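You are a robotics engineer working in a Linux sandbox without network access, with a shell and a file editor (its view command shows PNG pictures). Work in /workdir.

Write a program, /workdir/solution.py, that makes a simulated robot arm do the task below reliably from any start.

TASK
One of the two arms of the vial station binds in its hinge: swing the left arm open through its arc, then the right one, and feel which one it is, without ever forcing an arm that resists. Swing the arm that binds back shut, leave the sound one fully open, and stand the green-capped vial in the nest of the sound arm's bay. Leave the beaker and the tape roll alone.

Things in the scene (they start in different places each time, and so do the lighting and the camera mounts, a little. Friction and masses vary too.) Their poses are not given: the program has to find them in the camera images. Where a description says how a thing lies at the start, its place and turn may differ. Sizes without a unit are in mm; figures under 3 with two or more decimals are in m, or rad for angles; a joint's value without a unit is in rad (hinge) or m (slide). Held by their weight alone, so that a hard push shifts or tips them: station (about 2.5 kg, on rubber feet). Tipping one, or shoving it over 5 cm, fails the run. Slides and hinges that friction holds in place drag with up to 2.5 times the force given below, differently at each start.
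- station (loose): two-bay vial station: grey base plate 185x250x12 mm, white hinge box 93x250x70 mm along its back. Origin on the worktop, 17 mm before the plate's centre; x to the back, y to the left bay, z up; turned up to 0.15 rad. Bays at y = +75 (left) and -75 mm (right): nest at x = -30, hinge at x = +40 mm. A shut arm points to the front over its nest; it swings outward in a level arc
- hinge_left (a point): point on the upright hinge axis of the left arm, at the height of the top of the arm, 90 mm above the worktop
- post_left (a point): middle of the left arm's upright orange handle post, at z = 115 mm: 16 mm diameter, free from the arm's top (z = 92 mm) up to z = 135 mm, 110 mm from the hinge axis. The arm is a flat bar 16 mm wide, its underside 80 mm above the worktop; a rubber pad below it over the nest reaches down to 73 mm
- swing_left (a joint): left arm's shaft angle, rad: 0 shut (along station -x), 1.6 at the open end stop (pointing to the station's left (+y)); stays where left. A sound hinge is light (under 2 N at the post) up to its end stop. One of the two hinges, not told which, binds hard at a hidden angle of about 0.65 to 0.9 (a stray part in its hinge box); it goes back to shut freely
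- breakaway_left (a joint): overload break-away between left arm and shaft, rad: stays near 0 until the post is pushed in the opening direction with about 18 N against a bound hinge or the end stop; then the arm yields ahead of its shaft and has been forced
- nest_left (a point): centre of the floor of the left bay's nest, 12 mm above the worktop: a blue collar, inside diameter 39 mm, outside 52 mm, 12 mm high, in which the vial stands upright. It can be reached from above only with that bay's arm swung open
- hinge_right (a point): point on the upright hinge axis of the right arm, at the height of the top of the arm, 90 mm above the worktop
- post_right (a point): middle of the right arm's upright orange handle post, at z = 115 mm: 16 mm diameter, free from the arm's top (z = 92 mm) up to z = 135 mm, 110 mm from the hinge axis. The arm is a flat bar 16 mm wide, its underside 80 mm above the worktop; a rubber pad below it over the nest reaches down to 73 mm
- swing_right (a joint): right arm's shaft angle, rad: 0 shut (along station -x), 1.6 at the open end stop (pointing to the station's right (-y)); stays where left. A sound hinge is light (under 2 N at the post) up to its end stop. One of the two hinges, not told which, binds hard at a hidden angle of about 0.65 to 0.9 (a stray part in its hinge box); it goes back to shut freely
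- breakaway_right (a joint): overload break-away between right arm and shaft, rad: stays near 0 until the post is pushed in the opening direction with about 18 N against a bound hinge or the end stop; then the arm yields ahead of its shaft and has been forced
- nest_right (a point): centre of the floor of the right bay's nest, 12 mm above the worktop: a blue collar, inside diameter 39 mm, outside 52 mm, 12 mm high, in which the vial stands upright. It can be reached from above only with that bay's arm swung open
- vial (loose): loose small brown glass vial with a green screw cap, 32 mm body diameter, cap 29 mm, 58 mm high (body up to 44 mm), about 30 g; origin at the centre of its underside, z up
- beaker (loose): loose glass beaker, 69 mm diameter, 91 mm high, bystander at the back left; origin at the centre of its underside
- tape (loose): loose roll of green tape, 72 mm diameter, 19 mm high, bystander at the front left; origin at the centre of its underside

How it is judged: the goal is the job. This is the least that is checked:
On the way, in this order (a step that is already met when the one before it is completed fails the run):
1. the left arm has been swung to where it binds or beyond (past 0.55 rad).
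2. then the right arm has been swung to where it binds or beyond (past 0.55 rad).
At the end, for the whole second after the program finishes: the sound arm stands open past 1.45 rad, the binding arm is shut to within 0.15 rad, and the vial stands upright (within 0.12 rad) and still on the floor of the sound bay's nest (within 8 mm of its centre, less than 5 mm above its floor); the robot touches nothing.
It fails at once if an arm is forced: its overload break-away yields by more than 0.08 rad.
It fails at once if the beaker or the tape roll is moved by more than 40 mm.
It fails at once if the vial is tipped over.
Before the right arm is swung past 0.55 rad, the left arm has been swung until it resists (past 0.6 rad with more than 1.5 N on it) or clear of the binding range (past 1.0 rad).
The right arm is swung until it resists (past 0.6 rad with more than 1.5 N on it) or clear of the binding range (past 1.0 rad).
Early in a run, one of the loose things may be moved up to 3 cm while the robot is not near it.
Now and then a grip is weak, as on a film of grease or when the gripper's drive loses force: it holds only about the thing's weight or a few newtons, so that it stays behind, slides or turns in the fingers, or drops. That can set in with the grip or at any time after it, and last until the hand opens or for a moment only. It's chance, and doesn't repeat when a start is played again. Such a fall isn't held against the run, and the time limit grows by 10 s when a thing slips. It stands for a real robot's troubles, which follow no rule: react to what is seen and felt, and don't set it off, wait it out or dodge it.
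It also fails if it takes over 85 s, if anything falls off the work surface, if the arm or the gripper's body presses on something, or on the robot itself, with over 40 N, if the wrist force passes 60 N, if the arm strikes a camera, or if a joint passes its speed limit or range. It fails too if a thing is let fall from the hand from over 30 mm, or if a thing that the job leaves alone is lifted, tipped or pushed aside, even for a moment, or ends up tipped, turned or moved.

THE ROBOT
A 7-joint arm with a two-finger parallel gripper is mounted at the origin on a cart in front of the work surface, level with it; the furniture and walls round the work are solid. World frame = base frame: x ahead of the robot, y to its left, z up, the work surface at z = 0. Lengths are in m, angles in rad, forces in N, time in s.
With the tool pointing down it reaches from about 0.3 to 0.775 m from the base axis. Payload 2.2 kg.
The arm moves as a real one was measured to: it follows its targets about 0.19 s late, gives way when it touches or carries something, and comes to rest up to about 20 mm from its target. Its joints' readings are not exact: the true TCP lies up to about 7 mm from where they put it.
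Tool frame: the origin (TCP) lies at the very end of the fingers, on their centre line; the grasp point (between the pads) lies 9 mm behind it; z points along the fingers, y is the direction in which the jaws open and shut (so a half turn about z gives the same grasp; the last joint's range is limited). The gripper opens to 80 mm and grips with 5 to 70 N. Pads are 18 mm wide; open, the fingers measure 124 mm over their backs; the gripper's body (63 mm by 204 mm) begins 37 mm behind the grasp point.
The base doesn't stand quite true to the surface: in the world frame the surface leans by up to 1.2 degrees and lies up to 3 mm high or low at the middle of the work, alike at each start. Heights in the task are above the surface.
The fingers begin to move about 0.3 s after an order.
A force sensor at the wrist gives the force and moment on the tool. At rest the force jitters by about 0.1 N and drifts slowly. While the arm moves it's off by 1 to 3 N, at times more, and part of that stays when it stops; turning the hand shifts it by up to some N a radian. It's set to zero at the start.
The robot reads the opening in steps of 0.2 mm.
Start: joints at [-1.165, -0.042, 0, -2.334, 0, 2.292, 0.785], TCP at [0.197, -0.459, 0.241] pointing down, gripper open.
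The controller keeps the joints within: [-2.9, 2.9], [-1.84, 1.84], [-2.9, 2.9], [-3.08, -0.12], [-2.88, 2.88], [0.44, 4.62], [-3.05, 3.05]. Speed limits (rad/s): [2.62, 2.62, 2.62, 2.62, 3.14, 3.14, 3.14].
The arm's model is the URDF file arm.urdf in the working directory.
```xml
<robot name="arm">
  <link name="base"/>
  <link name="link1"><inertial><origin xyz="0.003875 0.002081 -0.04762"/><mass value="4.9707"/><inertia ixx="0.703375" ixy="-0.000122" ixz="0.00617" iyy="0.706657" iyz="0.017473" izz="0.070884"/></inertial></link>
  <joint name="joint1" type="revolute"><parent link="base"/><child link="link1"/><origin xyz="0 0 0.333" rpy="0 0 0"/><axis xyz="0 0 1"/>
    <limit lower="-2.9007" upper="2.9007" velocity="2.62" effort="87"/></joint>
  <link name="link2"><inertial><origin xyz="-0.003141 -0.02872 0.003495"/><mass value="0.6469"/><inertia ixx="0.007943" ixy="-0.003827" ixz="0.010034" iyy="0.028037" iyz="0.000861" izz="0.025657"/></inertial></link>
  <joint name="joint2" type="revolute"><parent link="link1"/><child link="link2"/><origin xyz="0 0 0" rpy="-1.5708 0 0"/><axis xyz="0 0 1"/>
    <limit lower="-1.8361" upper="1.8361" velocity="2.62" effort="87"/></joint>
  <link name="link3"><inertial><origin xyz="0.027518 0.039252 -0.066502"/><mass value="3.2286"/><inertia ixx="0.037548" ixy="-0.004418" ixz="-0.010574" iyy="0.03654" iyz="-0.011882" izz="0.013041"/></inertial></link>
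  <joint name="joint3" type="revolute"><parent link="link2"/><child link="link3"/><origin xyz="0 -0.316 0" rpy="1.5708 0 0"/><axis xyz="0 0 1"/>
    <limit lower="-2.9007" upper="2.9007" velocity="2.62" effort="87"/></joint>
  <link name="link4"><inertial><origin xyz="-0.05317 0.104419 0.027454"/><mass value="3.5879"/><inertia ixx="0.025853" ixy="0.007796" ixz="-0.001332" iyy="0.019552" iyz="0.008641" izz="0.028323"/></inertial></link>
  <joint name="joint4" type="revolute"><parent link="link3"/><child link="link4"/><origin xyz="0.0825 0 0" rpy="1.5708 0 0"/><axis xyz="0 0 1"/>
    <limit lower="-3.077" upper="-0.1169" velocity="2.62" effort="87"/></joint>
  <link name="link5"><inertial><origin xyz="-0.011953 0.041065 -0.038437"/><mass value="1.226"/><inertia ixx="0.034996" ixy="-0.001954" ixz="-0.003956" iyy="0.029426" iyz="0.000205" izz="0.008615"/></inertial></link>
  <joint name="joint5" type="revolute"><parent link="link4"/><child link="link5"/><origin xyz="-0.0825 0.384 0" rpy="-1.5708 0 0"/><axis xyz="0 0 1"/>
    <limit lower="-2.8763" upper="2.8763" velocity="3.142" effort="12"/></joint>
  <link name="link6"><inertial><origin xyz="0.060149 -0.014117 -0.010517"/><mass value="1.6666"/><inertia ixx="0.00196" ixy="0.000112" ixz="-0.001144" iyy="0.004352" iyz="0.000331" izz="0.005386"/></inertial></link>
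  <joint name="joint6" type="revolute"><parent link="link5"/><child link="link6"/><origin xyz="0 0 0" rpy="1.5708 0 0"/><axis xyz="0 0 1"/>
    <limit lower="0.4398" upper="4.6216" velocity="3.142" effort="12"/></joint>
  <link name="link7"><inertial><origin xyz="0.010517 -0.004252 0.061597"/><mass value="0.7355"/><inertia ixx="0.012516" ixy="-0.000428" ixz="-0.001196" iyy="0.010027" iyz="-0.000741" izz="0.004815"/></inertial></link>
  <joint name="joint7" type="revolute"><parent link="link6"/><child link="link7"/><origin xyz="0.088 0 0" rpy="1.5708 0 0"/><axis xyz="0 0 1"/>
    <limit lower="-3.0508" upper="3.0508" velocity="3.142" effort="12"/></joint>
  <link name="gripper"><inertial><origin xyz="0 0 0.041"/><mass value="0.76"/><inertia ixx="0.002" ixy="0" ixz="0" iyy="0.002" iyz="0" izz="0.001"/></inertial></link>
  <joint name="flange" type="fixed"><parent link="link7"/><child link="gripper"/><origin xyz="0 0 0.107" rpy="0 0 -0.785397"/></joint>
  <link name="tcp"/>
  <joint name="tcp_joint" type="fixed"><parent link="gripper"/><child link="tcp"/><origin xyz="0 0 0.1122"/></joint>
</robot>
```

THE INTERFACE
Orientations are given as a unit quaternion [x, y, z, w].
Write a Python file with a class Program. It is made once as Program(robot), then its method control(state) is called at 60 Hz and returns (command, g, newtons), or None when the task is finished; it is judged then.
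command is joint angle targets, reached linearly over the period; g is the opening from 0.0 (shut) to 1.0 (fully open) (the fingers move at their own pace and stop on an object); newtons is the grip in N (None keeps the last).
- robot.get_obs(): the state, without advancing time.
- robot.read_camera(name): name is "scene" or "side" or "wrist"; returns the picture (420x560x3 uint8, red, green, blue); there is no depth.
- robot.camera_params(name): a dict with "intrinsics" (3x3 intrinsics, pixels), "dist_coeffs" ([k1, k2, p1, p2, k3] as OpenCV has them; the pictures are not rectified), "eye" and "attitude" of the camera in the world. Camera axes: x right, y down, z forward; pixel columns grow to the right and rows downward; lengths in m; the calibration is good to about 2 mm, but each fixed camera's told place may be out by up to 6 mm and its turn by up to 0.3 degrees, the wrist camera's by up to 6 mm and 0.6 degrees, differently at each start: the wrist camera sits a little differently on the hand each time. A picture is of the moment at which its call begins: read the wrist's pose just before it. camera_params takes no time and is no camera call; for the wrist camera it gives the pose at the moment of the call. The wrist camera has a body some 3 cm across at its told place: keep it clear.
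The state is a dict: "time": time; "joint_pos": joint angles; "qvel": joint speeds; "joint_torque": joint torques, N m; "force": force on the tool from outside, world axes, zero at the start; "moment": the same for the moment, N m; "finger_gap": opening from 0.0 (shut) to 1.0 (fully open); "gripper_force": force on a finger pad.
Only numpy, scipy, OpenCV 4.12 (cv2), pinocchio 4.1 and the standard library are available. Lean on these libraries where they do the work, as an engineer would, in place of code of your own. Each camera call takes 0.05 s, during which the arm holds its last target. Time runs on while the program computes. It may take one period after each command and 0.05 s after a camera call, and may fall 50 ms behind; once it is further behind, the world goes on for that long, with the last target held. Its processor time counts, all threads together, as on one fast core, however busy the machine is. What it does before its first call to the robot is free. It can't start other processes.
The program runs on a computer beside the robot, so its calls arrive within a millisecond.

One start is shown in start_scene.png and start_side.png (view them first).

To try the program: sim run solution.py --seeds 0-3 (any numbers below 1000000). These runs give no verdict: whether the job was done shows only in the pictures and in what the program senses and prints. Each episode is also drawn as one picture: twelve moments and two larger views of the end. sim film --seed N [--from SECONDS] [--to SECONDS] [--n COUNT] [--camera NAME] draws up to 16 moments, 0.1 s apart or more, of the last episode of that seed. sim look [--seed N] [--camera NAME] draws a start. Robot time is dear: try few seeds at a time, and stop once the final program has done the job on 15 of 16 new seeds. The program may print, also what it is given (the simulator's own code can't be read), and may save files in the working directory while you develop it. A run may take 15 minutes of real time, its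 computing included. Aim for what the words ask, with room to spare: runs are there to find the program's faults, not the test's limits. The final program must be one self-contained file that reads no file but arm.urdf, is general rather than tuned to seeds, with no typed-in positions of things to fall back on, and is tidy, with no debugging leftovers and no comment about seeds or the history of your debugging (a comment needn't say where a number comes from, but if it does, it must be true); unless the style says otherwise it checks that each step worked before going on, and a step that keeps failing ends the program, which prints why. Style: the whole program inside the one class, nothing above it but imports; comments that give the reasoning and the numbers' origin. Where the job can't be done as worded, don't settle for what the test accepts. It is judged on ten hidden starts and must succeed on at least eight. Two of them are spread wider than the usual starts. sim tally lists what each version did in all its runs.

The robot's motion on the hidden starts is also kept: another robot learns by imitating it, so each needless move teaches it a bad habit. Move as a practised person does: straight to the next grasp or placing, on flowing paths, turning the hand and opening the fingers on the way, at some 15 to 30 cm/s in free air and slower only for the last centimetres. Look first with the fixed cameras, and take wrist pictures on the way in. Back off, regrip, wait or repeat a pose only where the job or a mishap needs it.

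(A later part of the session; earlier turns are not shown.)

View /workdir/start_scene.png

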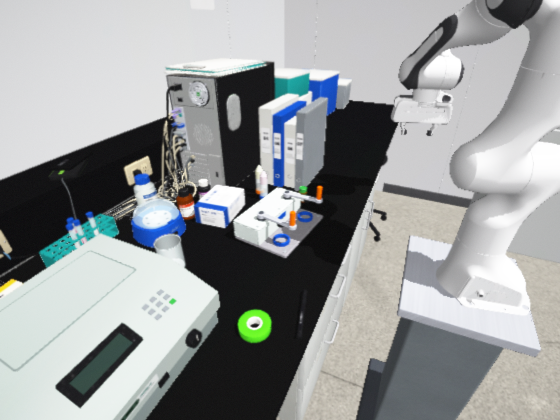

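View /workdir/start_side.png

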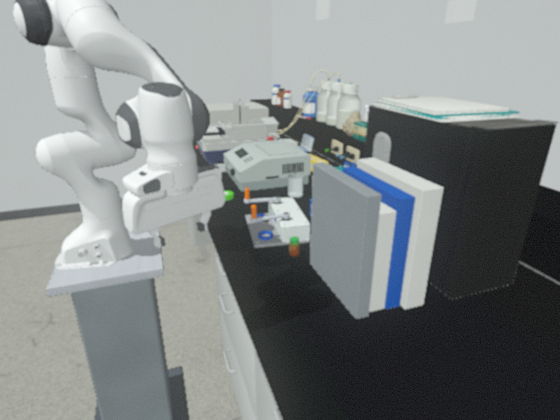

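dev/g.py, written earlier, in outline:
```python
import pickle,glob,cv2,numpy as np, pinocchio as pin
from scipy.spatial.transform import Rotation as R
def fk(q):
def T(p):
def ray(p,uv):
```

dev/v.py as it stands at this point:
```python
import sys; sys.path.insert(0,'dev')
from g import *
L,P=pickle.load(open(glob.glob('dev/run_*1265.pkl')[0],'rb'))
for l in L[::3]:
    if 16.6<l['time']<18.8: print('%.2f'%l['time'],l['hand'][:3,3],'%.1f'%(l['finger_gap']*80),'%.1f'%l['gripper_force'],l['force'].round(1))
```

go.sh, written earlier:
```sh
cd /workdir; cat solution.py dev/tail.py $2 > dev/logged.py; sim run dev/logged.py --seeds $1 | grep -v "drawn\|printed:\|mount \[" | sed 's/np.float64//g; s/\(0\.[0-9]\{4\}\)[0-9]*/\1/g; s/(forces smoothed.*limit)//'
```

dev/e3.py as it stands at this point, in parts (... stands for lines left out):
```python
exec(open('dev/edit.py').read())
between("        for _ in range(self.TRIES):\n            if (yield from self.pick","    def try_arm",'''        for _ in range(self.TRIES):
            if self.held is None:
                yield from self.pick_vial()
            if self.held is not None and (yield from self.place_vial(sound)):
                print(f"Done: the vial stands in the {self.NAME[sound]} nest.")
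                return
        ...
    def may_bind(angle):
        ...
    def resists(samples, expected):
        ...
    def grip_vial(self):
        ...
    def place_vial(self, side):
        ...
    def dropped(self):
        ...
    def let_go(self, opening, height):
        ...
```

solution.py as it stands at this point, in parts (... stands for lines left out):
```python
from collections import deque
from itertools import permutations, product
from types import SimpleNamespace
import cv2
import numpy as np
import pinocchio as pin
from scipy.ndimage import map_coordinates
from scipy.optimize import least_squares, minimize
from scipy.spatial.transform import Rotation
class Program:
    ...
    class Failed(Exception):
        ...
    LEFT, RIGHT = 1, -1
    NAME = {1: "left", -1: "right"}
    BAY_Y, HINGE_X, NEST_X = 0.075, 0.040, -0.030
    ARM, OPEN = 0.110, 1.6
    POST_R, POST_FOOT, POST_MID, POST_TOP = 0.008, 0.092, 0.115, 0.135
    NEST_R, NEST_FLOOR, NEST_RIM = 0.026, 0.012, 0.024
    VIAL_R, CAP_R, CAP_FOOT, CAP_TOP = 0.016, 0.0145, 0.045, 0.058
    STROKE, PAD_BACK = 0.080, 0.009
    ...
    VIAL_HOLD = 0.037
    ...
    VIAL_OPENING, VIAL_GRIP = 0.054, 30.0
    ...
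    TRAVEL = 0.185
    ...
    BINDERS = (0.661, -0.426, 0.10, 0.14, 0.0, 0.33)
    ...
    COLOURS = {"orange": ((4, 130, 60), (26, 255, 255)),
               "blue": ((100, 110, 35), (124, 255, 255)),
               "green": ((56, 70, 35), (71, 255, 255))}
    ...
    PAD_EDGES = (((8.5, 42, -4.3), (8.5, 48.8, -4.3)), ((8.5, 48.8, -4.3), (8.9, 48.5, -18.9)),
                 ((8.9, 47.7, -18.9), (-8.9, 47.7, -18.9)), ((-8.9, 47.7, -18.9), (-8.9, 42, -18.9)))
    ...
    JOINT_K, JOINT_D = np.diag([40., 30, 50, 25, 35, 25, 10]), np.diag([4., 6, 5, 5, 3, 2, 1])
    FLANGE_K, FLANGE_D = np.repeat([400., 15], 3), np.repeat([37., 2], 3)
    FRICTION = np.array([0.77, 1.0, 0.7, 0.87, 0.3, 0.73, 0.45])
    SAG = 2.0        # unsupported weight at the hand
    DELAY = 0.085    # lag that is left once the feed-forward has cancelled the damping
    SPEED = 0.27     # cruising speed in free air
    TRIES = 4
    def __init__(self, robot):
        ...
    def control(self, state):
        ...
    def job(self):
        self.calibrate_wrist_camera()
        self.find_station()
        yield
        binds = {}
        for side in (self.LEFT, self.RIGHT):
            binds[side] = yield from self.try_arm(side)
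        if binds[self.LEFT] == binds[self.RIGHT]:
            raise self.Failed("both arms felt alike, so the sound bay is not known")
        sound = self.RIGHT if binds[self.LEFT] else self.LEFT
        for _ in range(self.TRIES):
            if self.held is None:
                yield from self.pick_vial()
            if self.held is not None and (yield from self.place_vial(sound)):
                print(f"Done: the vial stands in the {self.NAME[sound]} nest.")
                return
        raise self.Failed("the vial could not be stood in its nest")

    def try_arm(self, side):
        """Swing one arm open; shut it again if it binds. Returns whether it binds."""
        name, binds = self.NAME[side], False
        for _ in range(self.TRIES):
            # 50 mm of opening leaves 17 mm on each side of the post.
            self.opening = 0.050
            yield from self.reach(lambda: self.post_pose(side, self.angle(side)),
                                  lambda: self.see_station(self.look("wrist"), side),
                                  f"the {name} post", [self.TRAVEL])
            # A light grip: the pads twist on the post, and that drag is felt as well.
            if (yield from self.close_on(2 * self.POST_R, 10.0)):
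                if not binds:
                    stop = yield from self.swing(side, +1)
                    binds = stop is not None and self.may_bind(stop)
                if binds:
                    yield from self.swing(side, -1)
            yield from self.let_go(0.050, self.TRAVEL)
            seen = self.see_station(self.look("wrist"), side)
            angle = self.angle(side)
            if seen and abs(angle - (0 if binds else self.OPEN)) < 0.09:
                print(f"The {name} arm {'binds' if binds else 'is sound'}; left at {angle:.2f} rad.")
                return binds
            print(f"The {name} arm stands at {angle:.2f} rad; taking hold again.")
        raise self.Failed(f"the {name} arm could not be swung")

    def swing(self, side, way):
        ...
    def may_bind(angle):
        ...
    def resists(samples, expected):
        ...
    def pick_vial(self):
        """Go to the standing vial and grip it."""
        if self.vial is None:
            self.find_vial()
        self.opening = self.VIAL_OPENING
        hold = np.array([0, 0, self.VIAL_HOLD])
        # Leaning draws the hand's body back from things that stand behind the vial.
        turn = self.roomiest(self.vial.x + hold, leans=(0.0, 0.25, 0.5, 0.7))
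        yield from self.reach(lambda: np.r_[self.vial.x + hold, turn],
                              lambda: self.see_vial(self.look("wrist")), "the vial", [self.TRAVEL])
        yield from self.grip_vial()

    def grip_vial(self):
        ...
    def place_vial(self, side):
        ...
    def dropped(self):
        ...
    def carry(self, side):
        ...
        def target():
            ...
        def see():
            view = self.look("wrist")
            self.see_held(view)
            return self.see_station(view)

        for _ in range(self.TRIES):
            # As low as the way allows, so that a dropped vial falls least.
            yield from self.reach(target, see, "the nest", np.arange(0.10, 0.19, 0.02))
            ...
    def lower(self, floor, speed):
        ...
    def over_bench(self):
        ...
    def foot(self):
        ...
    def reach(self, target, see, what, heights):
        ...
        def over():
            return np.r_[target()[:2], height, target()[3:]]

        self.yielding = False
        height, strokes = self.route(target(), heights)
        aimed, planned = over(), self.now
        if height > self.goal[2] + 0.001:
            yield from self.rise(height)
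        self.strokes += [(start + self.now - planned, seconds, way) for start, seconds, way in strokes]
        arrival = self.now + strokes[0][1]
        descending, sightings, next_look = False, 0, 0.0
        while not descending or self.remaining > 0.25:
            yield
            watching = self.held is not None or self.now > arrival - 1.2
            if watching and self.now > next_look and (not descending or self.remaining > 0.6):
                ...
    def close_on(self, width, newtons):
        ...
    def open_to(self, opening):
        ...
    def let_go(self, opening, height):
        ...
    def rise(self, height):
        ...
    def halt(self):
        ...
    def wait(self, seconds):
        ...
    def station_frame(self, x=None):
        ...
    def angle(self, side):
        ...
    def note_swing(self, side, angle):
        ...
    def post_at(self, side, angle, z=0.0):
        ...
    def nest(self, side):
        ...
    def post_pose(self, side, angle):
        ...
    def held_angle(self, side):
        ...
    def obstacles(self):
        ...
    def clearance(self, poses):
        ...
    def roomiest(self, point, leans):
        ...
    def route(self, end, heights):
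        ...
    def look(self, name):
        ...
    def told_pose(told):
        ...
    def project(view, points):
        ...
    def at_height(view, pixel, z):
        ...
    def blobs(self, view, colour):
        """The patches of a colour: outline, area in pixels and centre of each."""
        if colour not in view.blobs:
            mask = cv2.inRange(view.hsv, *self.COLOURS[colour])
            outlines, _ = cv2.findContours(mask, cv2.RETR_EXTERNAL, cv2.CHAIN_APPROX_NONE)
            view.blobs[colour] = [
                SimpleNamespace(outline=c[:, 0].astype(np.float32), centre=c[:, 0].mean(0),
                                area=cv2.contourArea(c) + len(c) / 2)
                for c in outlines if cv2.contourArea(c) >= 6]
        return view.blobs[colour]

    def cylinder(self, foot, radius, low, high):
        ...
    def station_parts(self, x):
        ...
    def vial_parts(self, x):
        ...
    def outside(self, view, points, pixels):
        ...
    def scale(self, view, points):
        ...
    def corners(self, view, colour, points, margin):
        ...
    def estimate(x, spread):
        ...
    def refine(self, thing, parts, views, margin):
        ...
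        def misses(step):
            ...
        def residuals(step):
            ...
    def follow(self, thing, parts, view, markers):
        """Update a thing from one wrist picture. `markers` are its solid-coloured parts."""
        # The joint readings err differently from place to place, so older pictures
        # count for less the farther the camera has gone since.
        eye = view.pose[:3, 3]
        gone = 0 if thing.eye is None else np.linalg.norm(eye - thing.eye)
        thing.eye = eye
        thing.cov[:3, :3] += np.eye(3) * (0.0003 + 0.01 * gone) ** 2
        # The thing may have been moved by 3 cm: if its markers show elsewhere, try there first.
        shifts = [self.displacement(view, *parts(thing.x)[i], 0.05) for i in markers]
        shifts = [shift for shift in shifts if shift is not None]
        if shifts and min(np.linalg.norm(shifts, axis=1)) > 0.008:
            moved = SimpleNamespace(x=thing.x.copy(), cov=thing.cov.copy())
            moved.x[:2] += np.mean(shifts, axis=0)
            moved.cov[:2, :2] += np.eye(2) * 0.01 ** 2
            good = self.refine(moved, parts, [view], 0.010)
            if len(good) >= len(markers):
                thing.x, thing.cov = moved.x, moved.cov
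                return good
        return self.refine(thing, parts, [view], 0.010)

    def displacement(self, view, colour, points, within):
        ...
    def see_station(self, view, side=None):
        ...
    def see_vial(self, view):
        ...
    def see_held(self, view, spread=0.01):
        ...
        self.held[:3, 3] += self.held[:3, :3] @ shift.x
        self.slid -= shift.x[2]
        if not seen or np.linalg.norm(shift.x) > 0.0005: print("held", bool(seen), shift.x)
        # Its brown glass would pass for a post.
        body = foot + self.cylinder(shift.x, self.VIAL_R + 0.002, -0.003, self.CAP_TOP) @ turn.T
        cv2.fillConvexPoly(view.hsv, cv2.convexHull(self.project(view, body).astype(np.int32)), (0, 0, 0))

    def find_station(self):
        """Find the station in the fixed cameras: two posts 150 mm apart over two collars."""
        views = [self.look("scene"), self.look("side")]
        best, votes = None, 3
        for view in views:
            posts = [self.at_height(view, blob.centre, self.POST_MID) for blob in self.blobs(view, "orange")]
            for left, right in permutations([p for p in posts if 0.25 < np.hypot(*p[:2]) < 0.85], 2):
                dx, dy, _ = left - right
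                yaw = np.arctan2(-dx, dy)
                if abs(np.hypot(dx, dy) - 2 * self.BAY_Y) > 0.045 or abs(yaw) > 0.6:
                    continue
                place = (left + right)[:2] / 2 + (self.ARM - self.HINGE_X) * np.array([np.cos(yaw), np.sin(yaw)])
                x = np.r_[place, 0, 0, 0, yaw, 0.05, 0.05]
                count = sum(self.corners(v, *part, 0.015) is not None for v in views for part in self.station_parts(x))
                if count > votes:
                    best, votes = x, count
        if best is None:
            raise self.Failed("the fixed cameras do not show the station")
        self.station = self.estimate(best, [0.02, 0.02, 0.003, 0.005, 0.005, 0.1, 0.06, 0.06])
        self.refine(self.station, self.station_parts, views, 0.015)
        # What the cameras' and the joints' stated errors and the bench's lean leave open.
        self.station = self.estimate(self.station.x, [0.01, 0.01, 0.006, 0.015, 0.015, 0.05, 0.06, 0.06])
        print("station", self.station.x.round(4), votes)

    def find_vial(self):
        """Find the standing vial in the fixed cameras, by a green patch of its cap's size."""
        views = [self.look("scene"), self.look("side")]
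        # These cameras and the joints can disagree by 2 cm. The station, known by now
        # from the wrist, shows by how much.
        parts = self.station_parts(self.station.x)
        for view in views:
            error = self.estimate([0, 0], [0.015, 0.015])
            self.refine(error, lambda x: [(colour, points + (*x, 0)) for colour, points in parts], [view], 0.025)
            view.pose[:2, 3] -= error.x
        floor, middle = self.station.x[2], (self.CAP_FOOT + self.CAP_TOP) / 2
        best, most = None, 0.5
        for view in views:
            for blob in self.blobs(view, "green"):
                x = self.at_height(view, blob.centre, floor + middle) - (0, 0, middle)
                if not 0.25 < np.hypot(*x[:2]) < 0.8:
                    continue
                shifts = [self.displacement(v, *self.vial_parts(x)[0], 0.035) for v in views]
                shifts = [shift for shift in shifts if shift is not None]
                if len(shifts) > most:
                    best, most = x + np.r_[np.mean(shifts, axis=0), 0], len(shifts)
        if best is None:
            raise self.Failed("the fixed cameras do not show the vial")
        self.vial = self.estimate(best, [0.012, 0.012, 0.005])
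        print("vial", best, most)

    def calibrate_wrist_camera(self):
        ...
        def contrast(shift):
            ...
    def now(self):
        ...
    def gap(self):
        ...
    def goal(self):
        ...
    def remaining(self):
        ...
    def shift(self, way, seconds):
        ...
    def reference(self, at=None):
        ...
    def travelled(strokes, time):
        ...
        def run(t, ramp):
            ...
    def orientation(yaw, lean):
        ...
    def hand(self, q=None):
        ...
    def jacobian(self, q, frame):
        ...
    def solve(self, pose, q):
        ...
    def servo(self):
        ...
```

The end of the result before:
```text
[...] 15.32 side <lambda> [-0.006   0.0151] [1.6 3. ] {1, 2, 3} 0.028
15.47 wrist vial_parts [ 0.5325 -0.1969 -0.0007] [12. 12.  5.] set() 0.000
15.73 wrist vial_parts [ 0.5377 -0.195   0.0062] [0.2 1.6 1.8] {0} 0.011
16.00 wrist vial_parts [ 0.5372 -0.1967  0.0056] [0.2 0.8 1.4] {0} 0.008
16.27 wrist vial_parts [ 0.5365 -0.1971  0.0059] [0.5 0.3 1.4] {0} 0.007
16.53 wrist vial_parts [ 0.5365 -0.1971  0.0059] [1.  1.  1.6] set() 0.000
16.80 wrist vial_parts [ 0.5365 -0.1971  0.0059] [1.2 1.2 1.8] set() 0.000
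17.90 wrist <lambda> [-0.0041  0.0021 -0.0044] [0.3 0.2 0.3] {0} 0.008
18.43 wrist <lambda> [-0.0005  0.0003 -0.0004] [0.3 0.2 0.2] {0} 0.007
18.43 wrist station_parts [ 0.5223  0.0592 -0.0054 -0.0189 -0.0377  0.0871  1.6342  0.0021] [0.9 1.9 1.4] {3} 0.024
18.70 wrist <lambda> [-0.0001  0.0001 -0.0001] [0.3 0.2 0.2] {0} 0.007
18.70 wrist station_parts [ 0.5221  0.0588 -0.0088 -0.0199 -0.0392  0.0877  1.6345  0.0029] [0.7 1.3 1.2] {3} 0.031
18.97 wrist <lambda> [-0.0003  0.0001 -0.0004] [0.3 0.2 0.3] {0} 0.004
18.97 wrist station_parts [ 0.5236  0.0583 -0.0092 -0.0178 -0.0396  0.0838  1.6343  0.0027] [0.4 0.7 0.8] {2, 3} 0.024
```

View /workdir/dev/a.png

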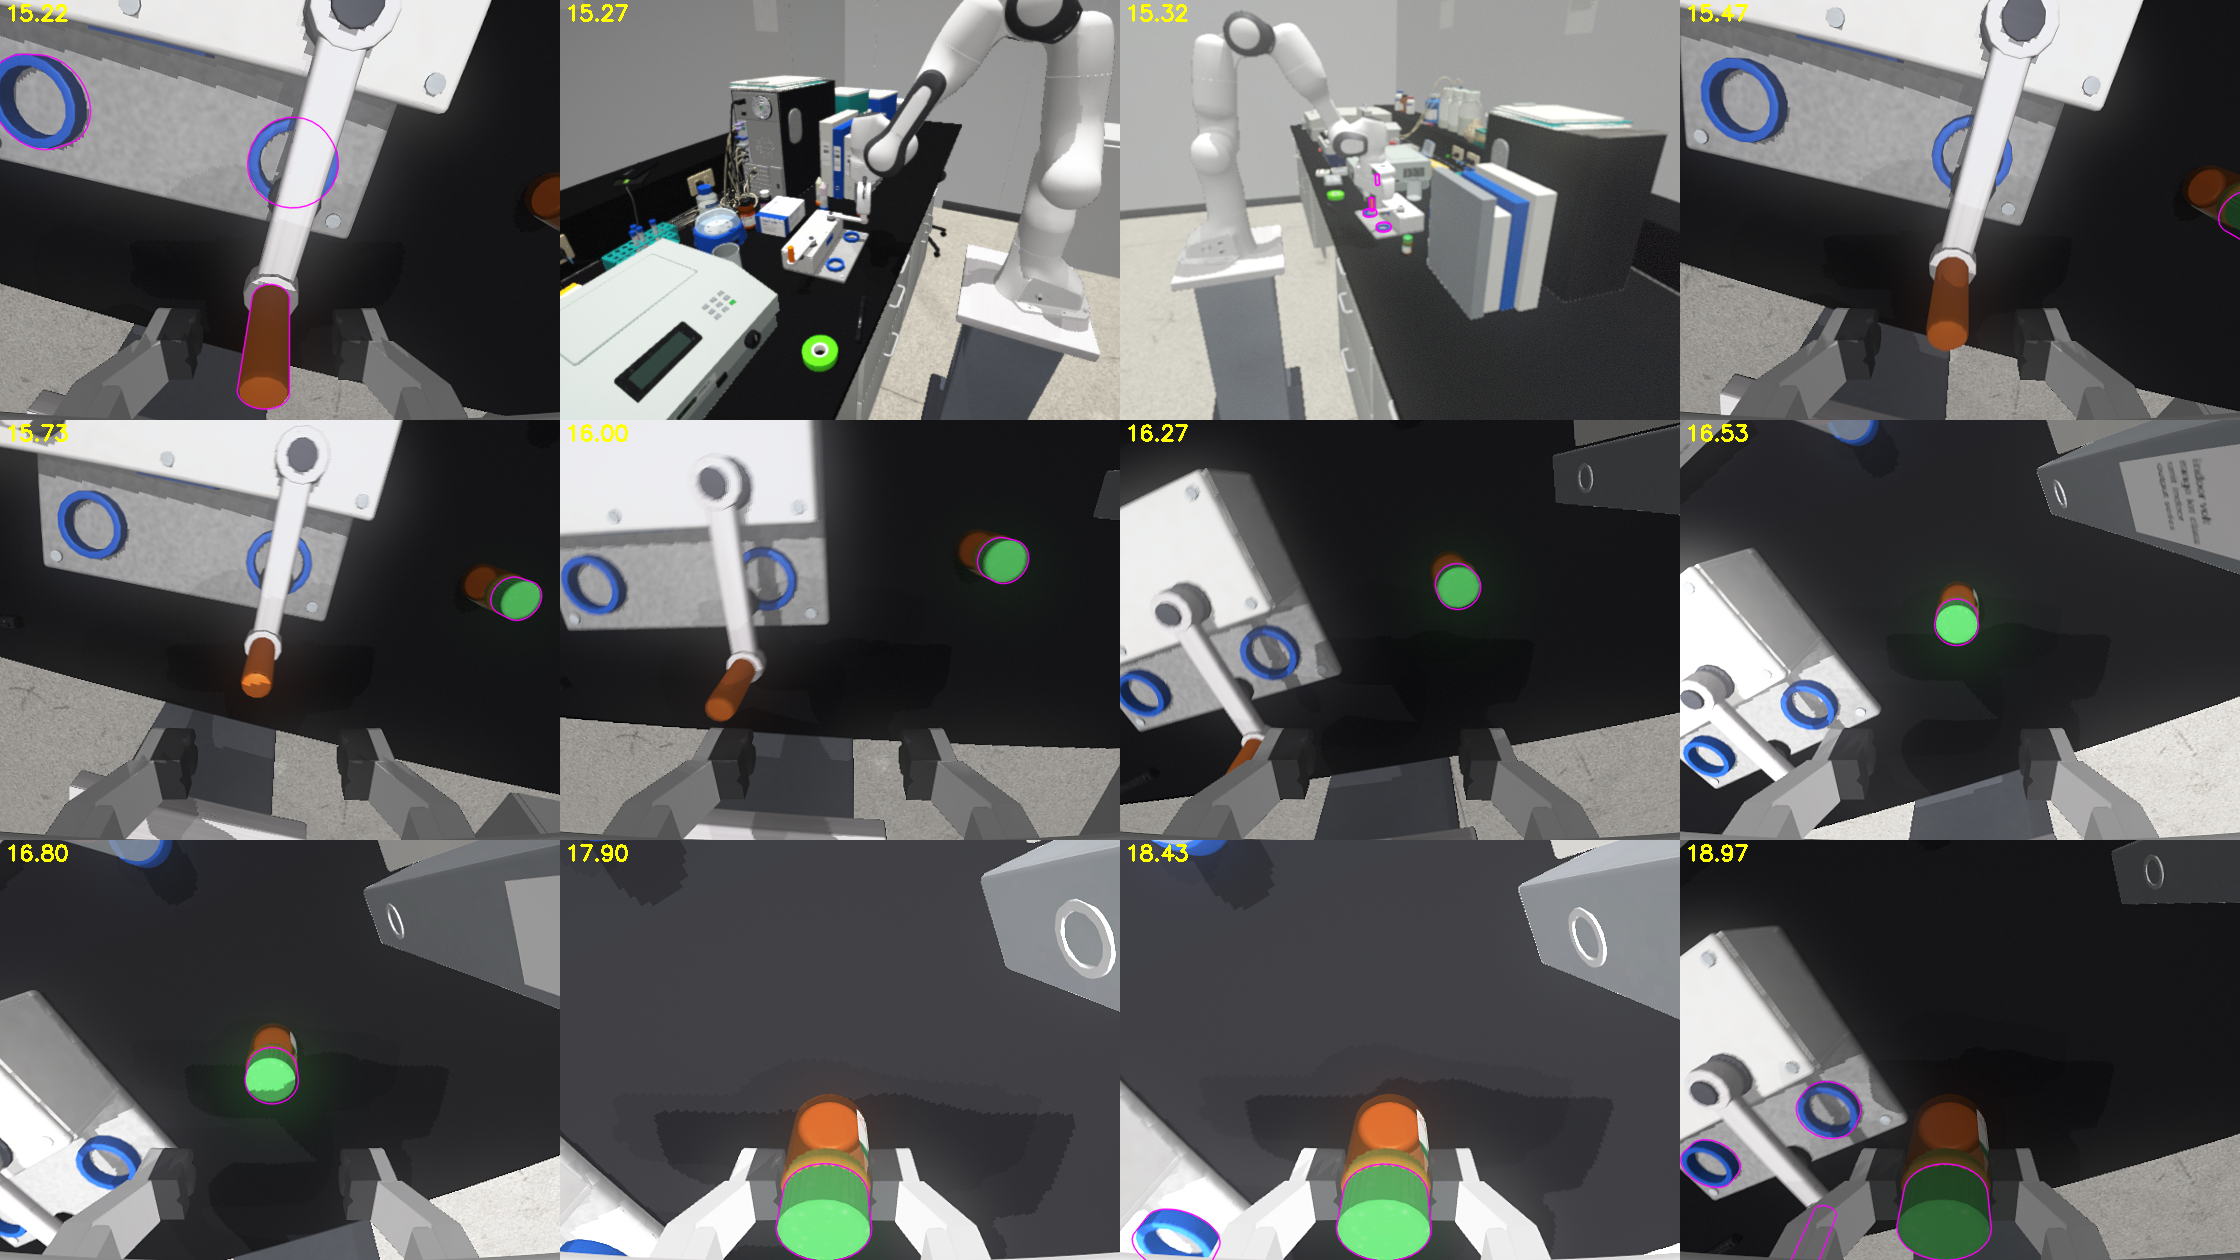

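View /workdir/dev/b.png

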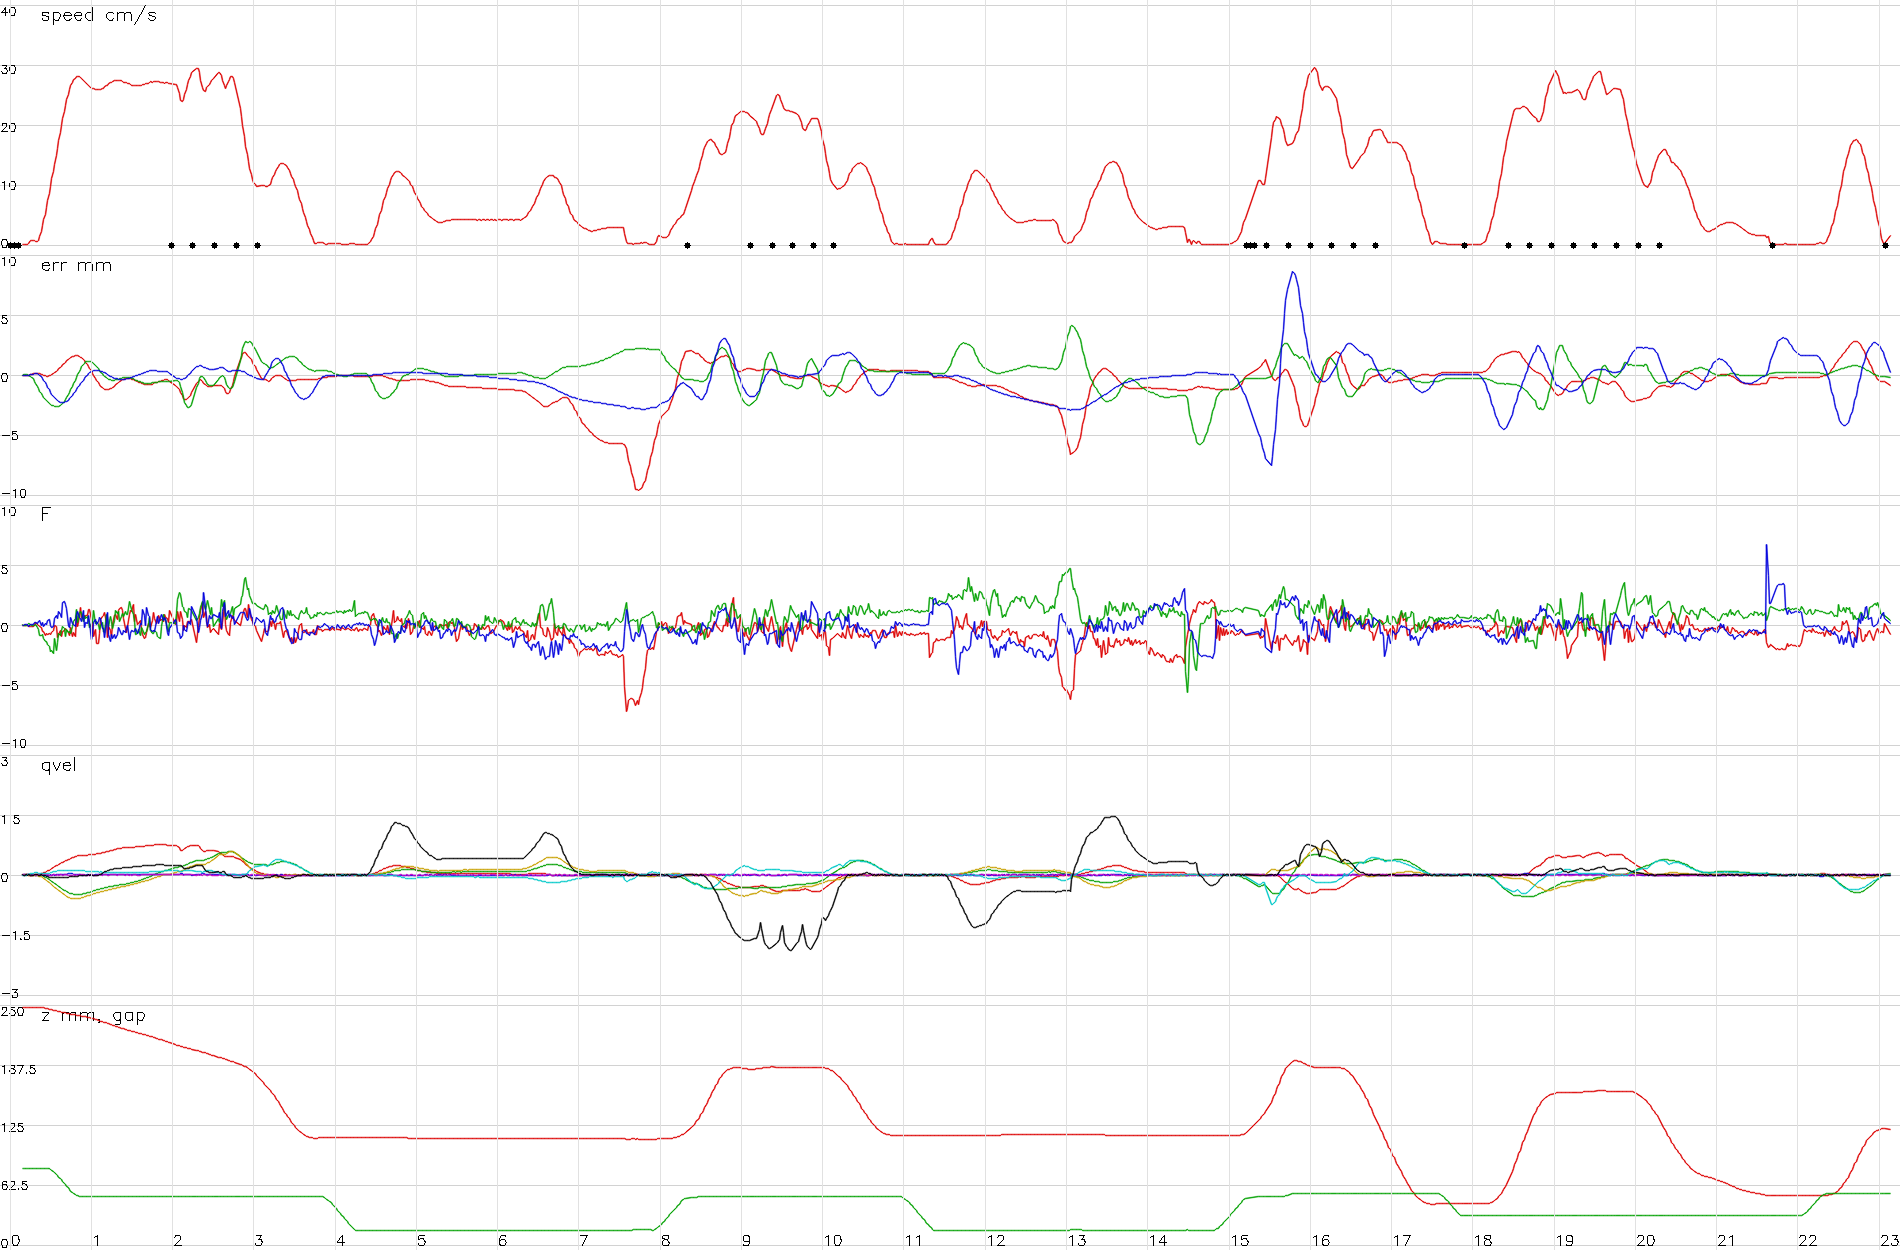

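```bash
cd /workdir; cat > dev/v.py <<'E'
import sys; sys.path.insert(0,'dev'); sys.path.insert(0,'.')
from g import *
import solution
from types import SimpleNamespace as NS
C=solution.Program.COLOURS
def mask(h,c,a,b):
    m=cv2.inRange(h,*C[c]); v=h[...,2]&m
    if a: 
        m=cv2.morphologyEx(((v>a*cv2.dilate(v,np.ones((31,31))))&(v>b*cv2.dilate(v,np.ones((3,3))))).astype(np.uint8)*255,cv2.MORPH_CLOSE,np.ones((3,3)))
    return m
W=[]
for tag,t,col in (('25170',16.53,'green'),('25170',16.8,'green'),('25170',16.0,'green'),('25170',15.73,'orange'),('44394',16.13,'green'),('44394',16.67,'green'),('0789',18.55,'green'),('0789',19.33,'blue'),('0789',14.25,'orange')):
    L,P=pickle.load(open(glob.glob('dev/run_*%s.pkl'%tag)[0],'rb')); p=min(P,key=lambda p:abs(p['t']-t)); h=cv2.cvtColor(p['image'],cv2.COLOR_RGB2HSV)
    c=max(cv2.findContours(mask(h,col,0,0),0,1)[0],key=cv2.contourArea); x,y,w,hh=cv2.boundingRect(c); cx,cy=x+w//2,y+hh//2; r=max(w,hh)//2+8
    cr=lambda I:cv2.resize(cv2.getRectSubPix(I,(2*r+1,2*r+1),(cx,cy)),(220,220),interpolation=0)
    W.append(np.vstack([cr(p['image'][:,:,::-1].copy())]+[cr(np.dstack([mask(h,col,a,b)]*3)) for a,b in ((0,0),(.22,.5),(.28,.5))]))
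    if t in (16.53,16.13): print(h[cy,cx:cx+45].tolist())
cv2.imwrite('dev/a.png',np.hstack(W))
E
python3 dev/v.py
```

View /workdir/dev/a.png

```text
[[64, 136, 232], [63, 135, 232], [64, 136, 232], [64, 137, 231], [64, 135, 231], [63, 136, 231], [63, 136, 231], [64, 137, 230], [63, 138, 229], [63, 138, 223], [63, 139, 220], [63, 140, 220], [64, 123, 151], [64, 101, 58], [65, 73, 42], [64, 85, 45], [64, 87, 44], [64, 91, 45], [64, 93, 44], [64, 87, 44], [62, 85, 42], [66, 89, 43], [64, 89, 43], [64, 85, 42], [65, 81, 41], [66, 87, 41], [62, 81, 41], [66, 87, 41], [63, 77, 40], [65, 77, 40], [66, 89, 40], [65, 77, 40], [65, 78, 39], [65, 78, 39], [65, 74, 38], [66, 69, 37], [65, 76, 37], [65, 78, 36], [68, 76, 37], [69, 71, 36], [69, 73, 35], [63, 64, 36], [69, 73, 35], [71, 62, 33], [70, 66, 35]]
[[64, 136, 227], [64, 134, 226], [63, 134, 226], [64, 134, 226], [64, 135, 226], [64, 134, 226], [64, 135, 226], [64, 135, 226], [64, 135, 226], [64, 136, 225], [64, 135, 226], [64, 136, 225], [64, 135, 226], [64, 136, 225], [64, 136, 222], [63, 135, 213], [63, 135, 199], [64, 133, 196], [63, 131, 164], [63, 125, 159], [63, 124, 119], [64, 137, 108], [68, 76, 37], [138, 53, 24], [113, 41, 25], [128, 41, 25], [120, 22, 23], [128, 39, 26], [126, 47, 27], [128, 36, 28], [130, 28, 27], [110, 27, 28], [128, 33, 31], [126, 40, 32], [114, 39, 33], [128, 30, 34], [126, 38, 34], [120, 36, 35], [120, 30, 34], [120, 31, 33], [126, 38, 34], [120, 36, 35], [126, 36, 35], [120, 31, 33], [132, 39, 33]]
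```

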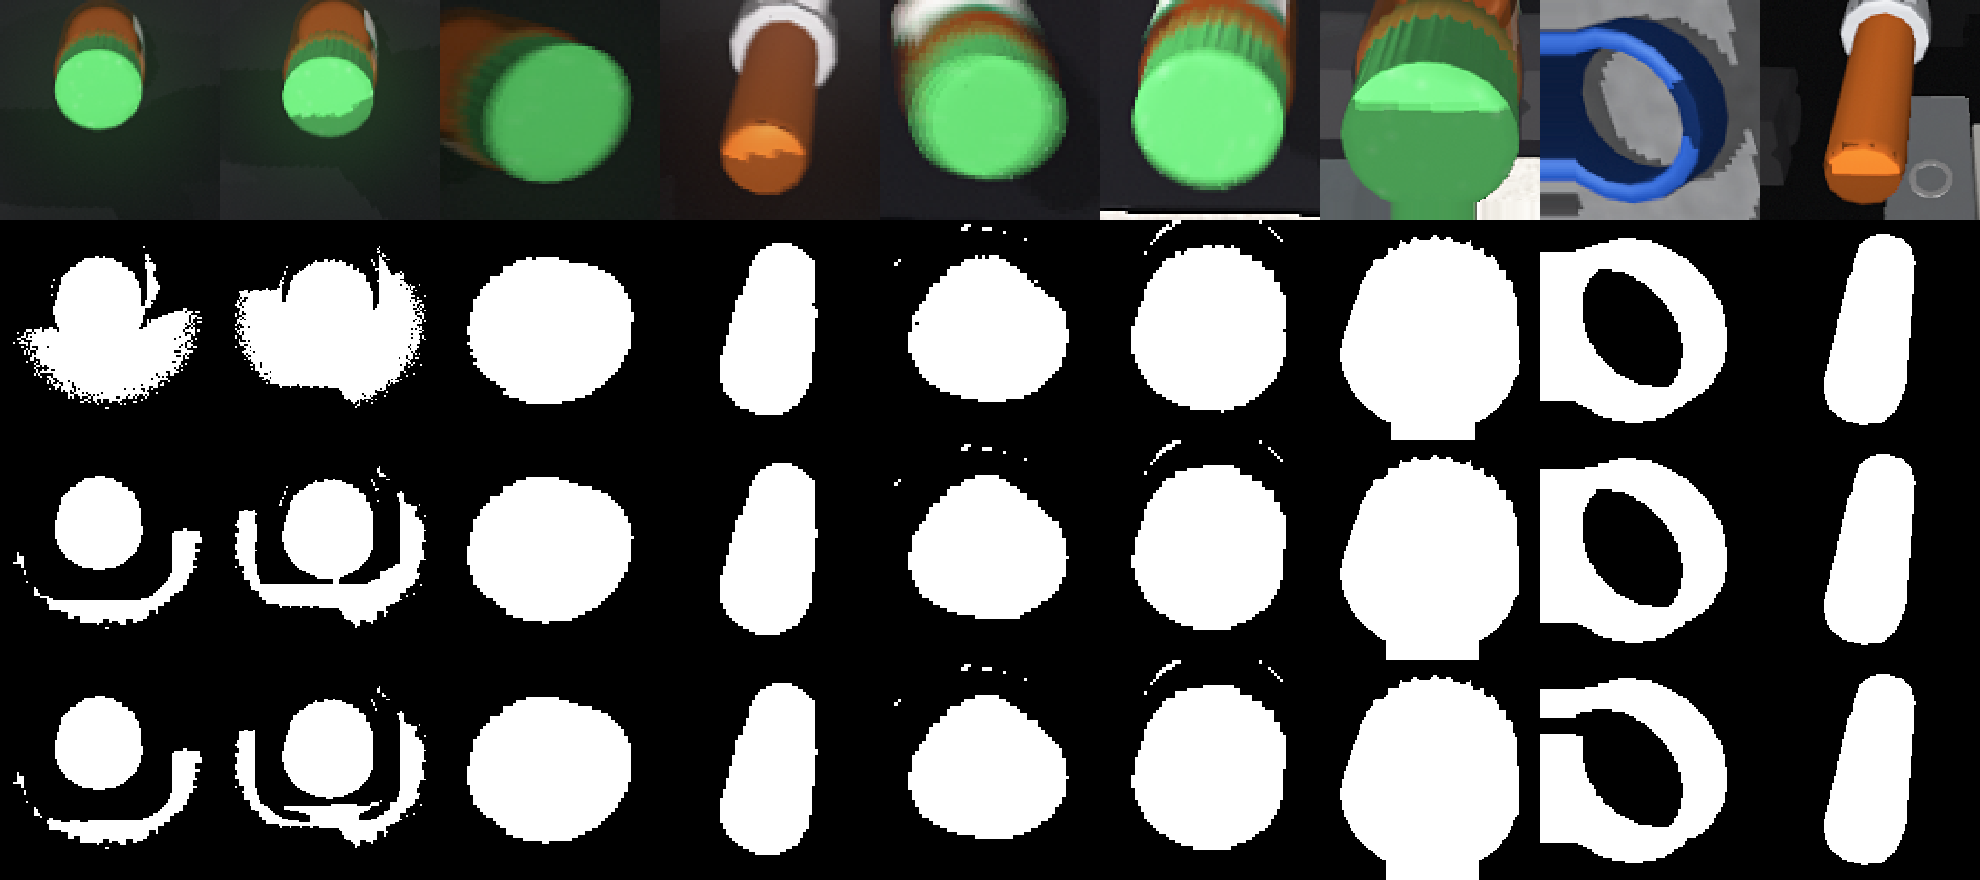

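```bash
cd /workdir; cat > dev/e4.py <<'E'
exec(open('dev/edit.py').read())
rep('''            mask = cv2.inRange(view.hsv, *self.COLOURS[colour])
''','''            chroma = cv2.multiply(view.hsv[..., 1], view.hsv[..., 2], scale=1 / 255)
            chroma &= cv2.inRange(view.hsv, *self.COLOURS[colour])
            # A lit patch spreads a glow of about 12 % of its chroma over the black bench,
            # while its shaded side keeps 30 %. A blurred edge lies at half height.
            wide, close = np.ones((81, 81), np.uint8), np.ones((5, 5), np.uint8)
            least = np.maximum(cv2.dilate(chroma, wide) // 5, cv2.dilate(chroma, close) // 2)
            mask = cv2.morphologyEx(np.uint8(chroma > np.maximum(least, 18)), cv2.MORPH_CLOSE, close)
''')
rep("(0.0003 + 0.01 * gone)","(0.0003 + 0.02 * gone)")
rep("self.remaining > 0.6):","self.remaining > 0.45):")
rep("np.arange(0.10, 0.19, 0.02)","np.arange(0.10, 0.21, 0.02)")
rep("if seen and abs(angle - (0 if binds else self.OPEN)) < 0.09:","if seen and (angle < 0.08 if binds else angle > self.OPEN - 0.08):")
rep('''            yield from self.let_go(0.050, self.TRAVEL)
''','''            self.opening = 0.050
            yield
            if side == self.RIGHT:
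                # The fingers take 0.3 s to start: time to see whether the vial has been moved.
                self.find_vial(self.fixed_views())
            yield from self.let_go(0.050, self.TRAVEL)
''')
rep('''        self.find_station()
''','''        views = [self.look("scene"), self.look("side")]
        self.find_station(views)
        self.find_vial(views)
''')
rep('''    def find_station(self):
        """Find the station in the fixed cameras: two posts 150 mm apart over two collars."""
        views = [self.look("scene"), self.look("side")]
''','''    def find_station(self, views):
        """Find the station in the fixed cameras: two posts 150 mm apart over two collars."""
''')
between("    def find_vial(self):","        floor, middle",'''    def fixed_views(self):
        """Pictures from the fixed cameras, brought in line with the arm's own frame.

        The two can disagree by 2 cm. The station, known from the wrist, shows by how much.
        """
        views, parts = [self.look("scene"), self.look("side")], self.station_parts(self.station.x)
        for view in views:
            error = self.estimate([0, 0], [0.015, 0.015])
            self.refine(error, lambda x: [(colour, points + (*x, 0)) for colour, points in parts], [view], 0.025)
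            view.pose[:2, 3] -= error.x
        return views

    def find_vial(self, views):
        """Look for a green patch of the cap's size; if none shows, keep what is known."""
''')
rep('''        if best is None:
            raise self.Failed("the fixed cameras do not show the vial")
        self.vial = self.estimate(best, [0.012, 0.012, 0.005])
''','''        if best is not None:
            self.vial = self.estimate(best, [0.012, 0.012, 0.005])
''')
rep('''        if self.vial is None:
            self.find_vial()
''','''        if self.vial is None:
            self.find_vial(self.fixed_views())
        if self.vial is None:
            raise self.Failed("the fixed cameras do not show the vial")
''')
save()
E
python3 dev/e4.py; cat > dev/drop.py <<'E'

Logged = Program
class Program(Logged):
    """Fault injection: open the fingers once in mid-carry."""
    t_held=None; fired=False
    def control(s,st):
        r=super().control(st)
        if s.held is not None and s.t_held is None:
            s.t_held=s.now+0.15+1.3*(abs(s.station.x[0]*1e4)%1)
        if r is not None and s.t_held and s.now>s.t_held and not s.fired:
            if s.held is None: s.fired=True
            return r[0],0.5,r[2]
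        return r
    def dropped(s):
        return bool(s.t_held and not s.fired and s.now>s.t_held and s.gap>0.037) or super().dropped()
E
bash dev/go.sh 8-11 dev/drop.py
```

```text
seed 8: ran (22.82 s, 0.05 s of it while the program computed)
  peaks : {'wrist_N': 6.28, 'joint_speed': 0.58}
    station [ 0.5378  0.1451 -0.0021 -0.0013 -0.001   0.089   0.0425  0.0349] 8
    vial [ 0.4649 -0.2178 -0.0021] 2
    route (0, 0, 0.185, (0.0438))
      t=8.2 swing 1 1 None
    The left arm is sound; left at 1.66 rad.
    route (0, 0, 0.185, (0.0423))
      t=13.6 swing -1 1 0.7677
      t=15.1 swing -1 -1 -0.0182
    vial [ 0.4816 -0.206  -0.0027] 2
    The right arm binds; left at -0.00 rad.
    turn [ 0.4816 -0.206   0.0343] [0.15 0.  ] 0.0337
    route (0, 0, 0.185, (0.0334))
    held True [0.     0.0007 0.0013]
    turn [0.5094 0.2199 0.0453] [0.15 0.  ] 0.0159
    route (0, 0, (0.2), (0.0275))
    The grip has gone weak; setting the vial down to take hold again.
    vial [ 0.4903  0.0615 -0.0062] 1
    turn [0.4903 0.0615 0.0308] [-0.  0.] -0.0185
    Stopped: there is no room for the hand round the vial
    tag 1799218046719
seed 9: ran (24.68 s)
  peaks : {'wrist_N': 6.35, 'joint_speed': 0.6}
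    station [ 0.5171  0.0661  0.0007 -0.001   0.0005  0.0908  0.0393  0.0154] 8
    vial [ 0.5072 -0.1934  0.0007] 1
    route (0, 0, 0.185, (0.0404))
      t=7.7 swing 1 1 1.6224245253471885
    The left arm is sound; left at 1.66 rad.
    route (0, 0, 0.185, (0.0398))
      t=13.1 swing -1 1 0.7839
      t=14.6 swing -1 -1 -0.0134
    vial [ 0.535  -0.1948 -0.0016] 1
    The right arm binds; left at -0.00 rad.
    turn [ 0.535  -0.1948  0.0354] [-0.45  0.  ] 0.0257
    route (0, 0, 0.185, (0.0315))
    held True [-0.0013  0.0008  0.0007]
    turn [0.4906 0.1273 0.0461] [-0.  0.] 0.0157
    route (0, 0, (0.1600), (0.0227))
    The vial has dropped.
    vial [ 0.476   0.1548 -0.0041] 1
    turn [0.476  0.1548 0.0329] [-0.    0.25] 0.0255
    route (0, 0, 0.185, (0.0891))
    Stopped: the wrist camera does not see the vial
    tag 1799218046194
seed 10: ran (22.16 s, 0.09 s of it while the program computed)
  peaks : {'wrist_N': 6.38, 'joint_speed': 0.59}
    station [ 0.4957  0.1139 -0.     -0.0003  0.0001 -0.1004  0.069   0.0763] 7
    vial [ 0.4404 -0.1564 -0.    ] 2
    route (0, 0, 0.185, (0.0413))
      t=7.8 swing 1 1 1.6203258060542232
    The left arm is sound; left at 1.64 rad.
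    route (0, 0, 0.185, (0.0432))
      t=13.1 swing -1 1 0.7941
      t=14.6 swing -1 -1 -0.0075
    vial [ 0.4506 -0.1814 -0.002 ] 2
    The right arm binds; left at 0.00 rad.
    turn [ 0.4506 -0.1814  0.035 ] [-0.  0.] 0.0698
    route (0, 0, 0.185, (0.0382))
    turn [0.4795 0.1868 0.0476] [-0.15  0.  ] 0.0208
    route (0, 0, (0.1800), (0.0242))
    The vial has dropped.
    vial None 0.5
    Stopped: the fixed cameras do not show the vial
    tag 1799218045837
seed 11: ran (25.67 s)
  peaks : {'wrist_N': 6.23, 'joint_speed': 0.61}
    station [ 0.484  -0.0311  0.0028 -0.0011  0.0025 -0.1274  0.0891  0.0964] 7
    vial [ 0.3898 -0.3627  0.0028] 2
    route (0, 0, 0.185, (0.0380))
      t=7.3 swing 1 1 1.6178958869646858
    The left arm is sound; left at 1.64 rad.
    route (0, 0, 0.185, (0.0387))
      t=12.9 swing -1 1 0.7738
      t=14.5 swing -1 -1 -0.0333
    vial [ 0.3859 -0.3486 -0.0024] 2
    The right arm binds; left at -0.00 rad.
    turn [ 0.3859 -0.3486  0.0346] [-0.  0.] 0.0705
    route (0, 0, 0.185, (0.0379))
    held True [-0.0008  0.0008 -0.0009]
    turn [0.4709 0.0397 0.0467] [-0.15  0.  ] 0.0186
    route (0, 0, (0.2), (0.0282))
    The vial has dropped.
    vial [ 0.3893 -0.3611 -0.0046] 1
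    turn [ 0.3893 -0.3611  0.0324] [-0.15  0.  ] 0.0689
    route (0, 0, 0.185, (0.0449))
    Stopped: the wrist camera does not see the vial
    tag 1799218046671
4 run
```

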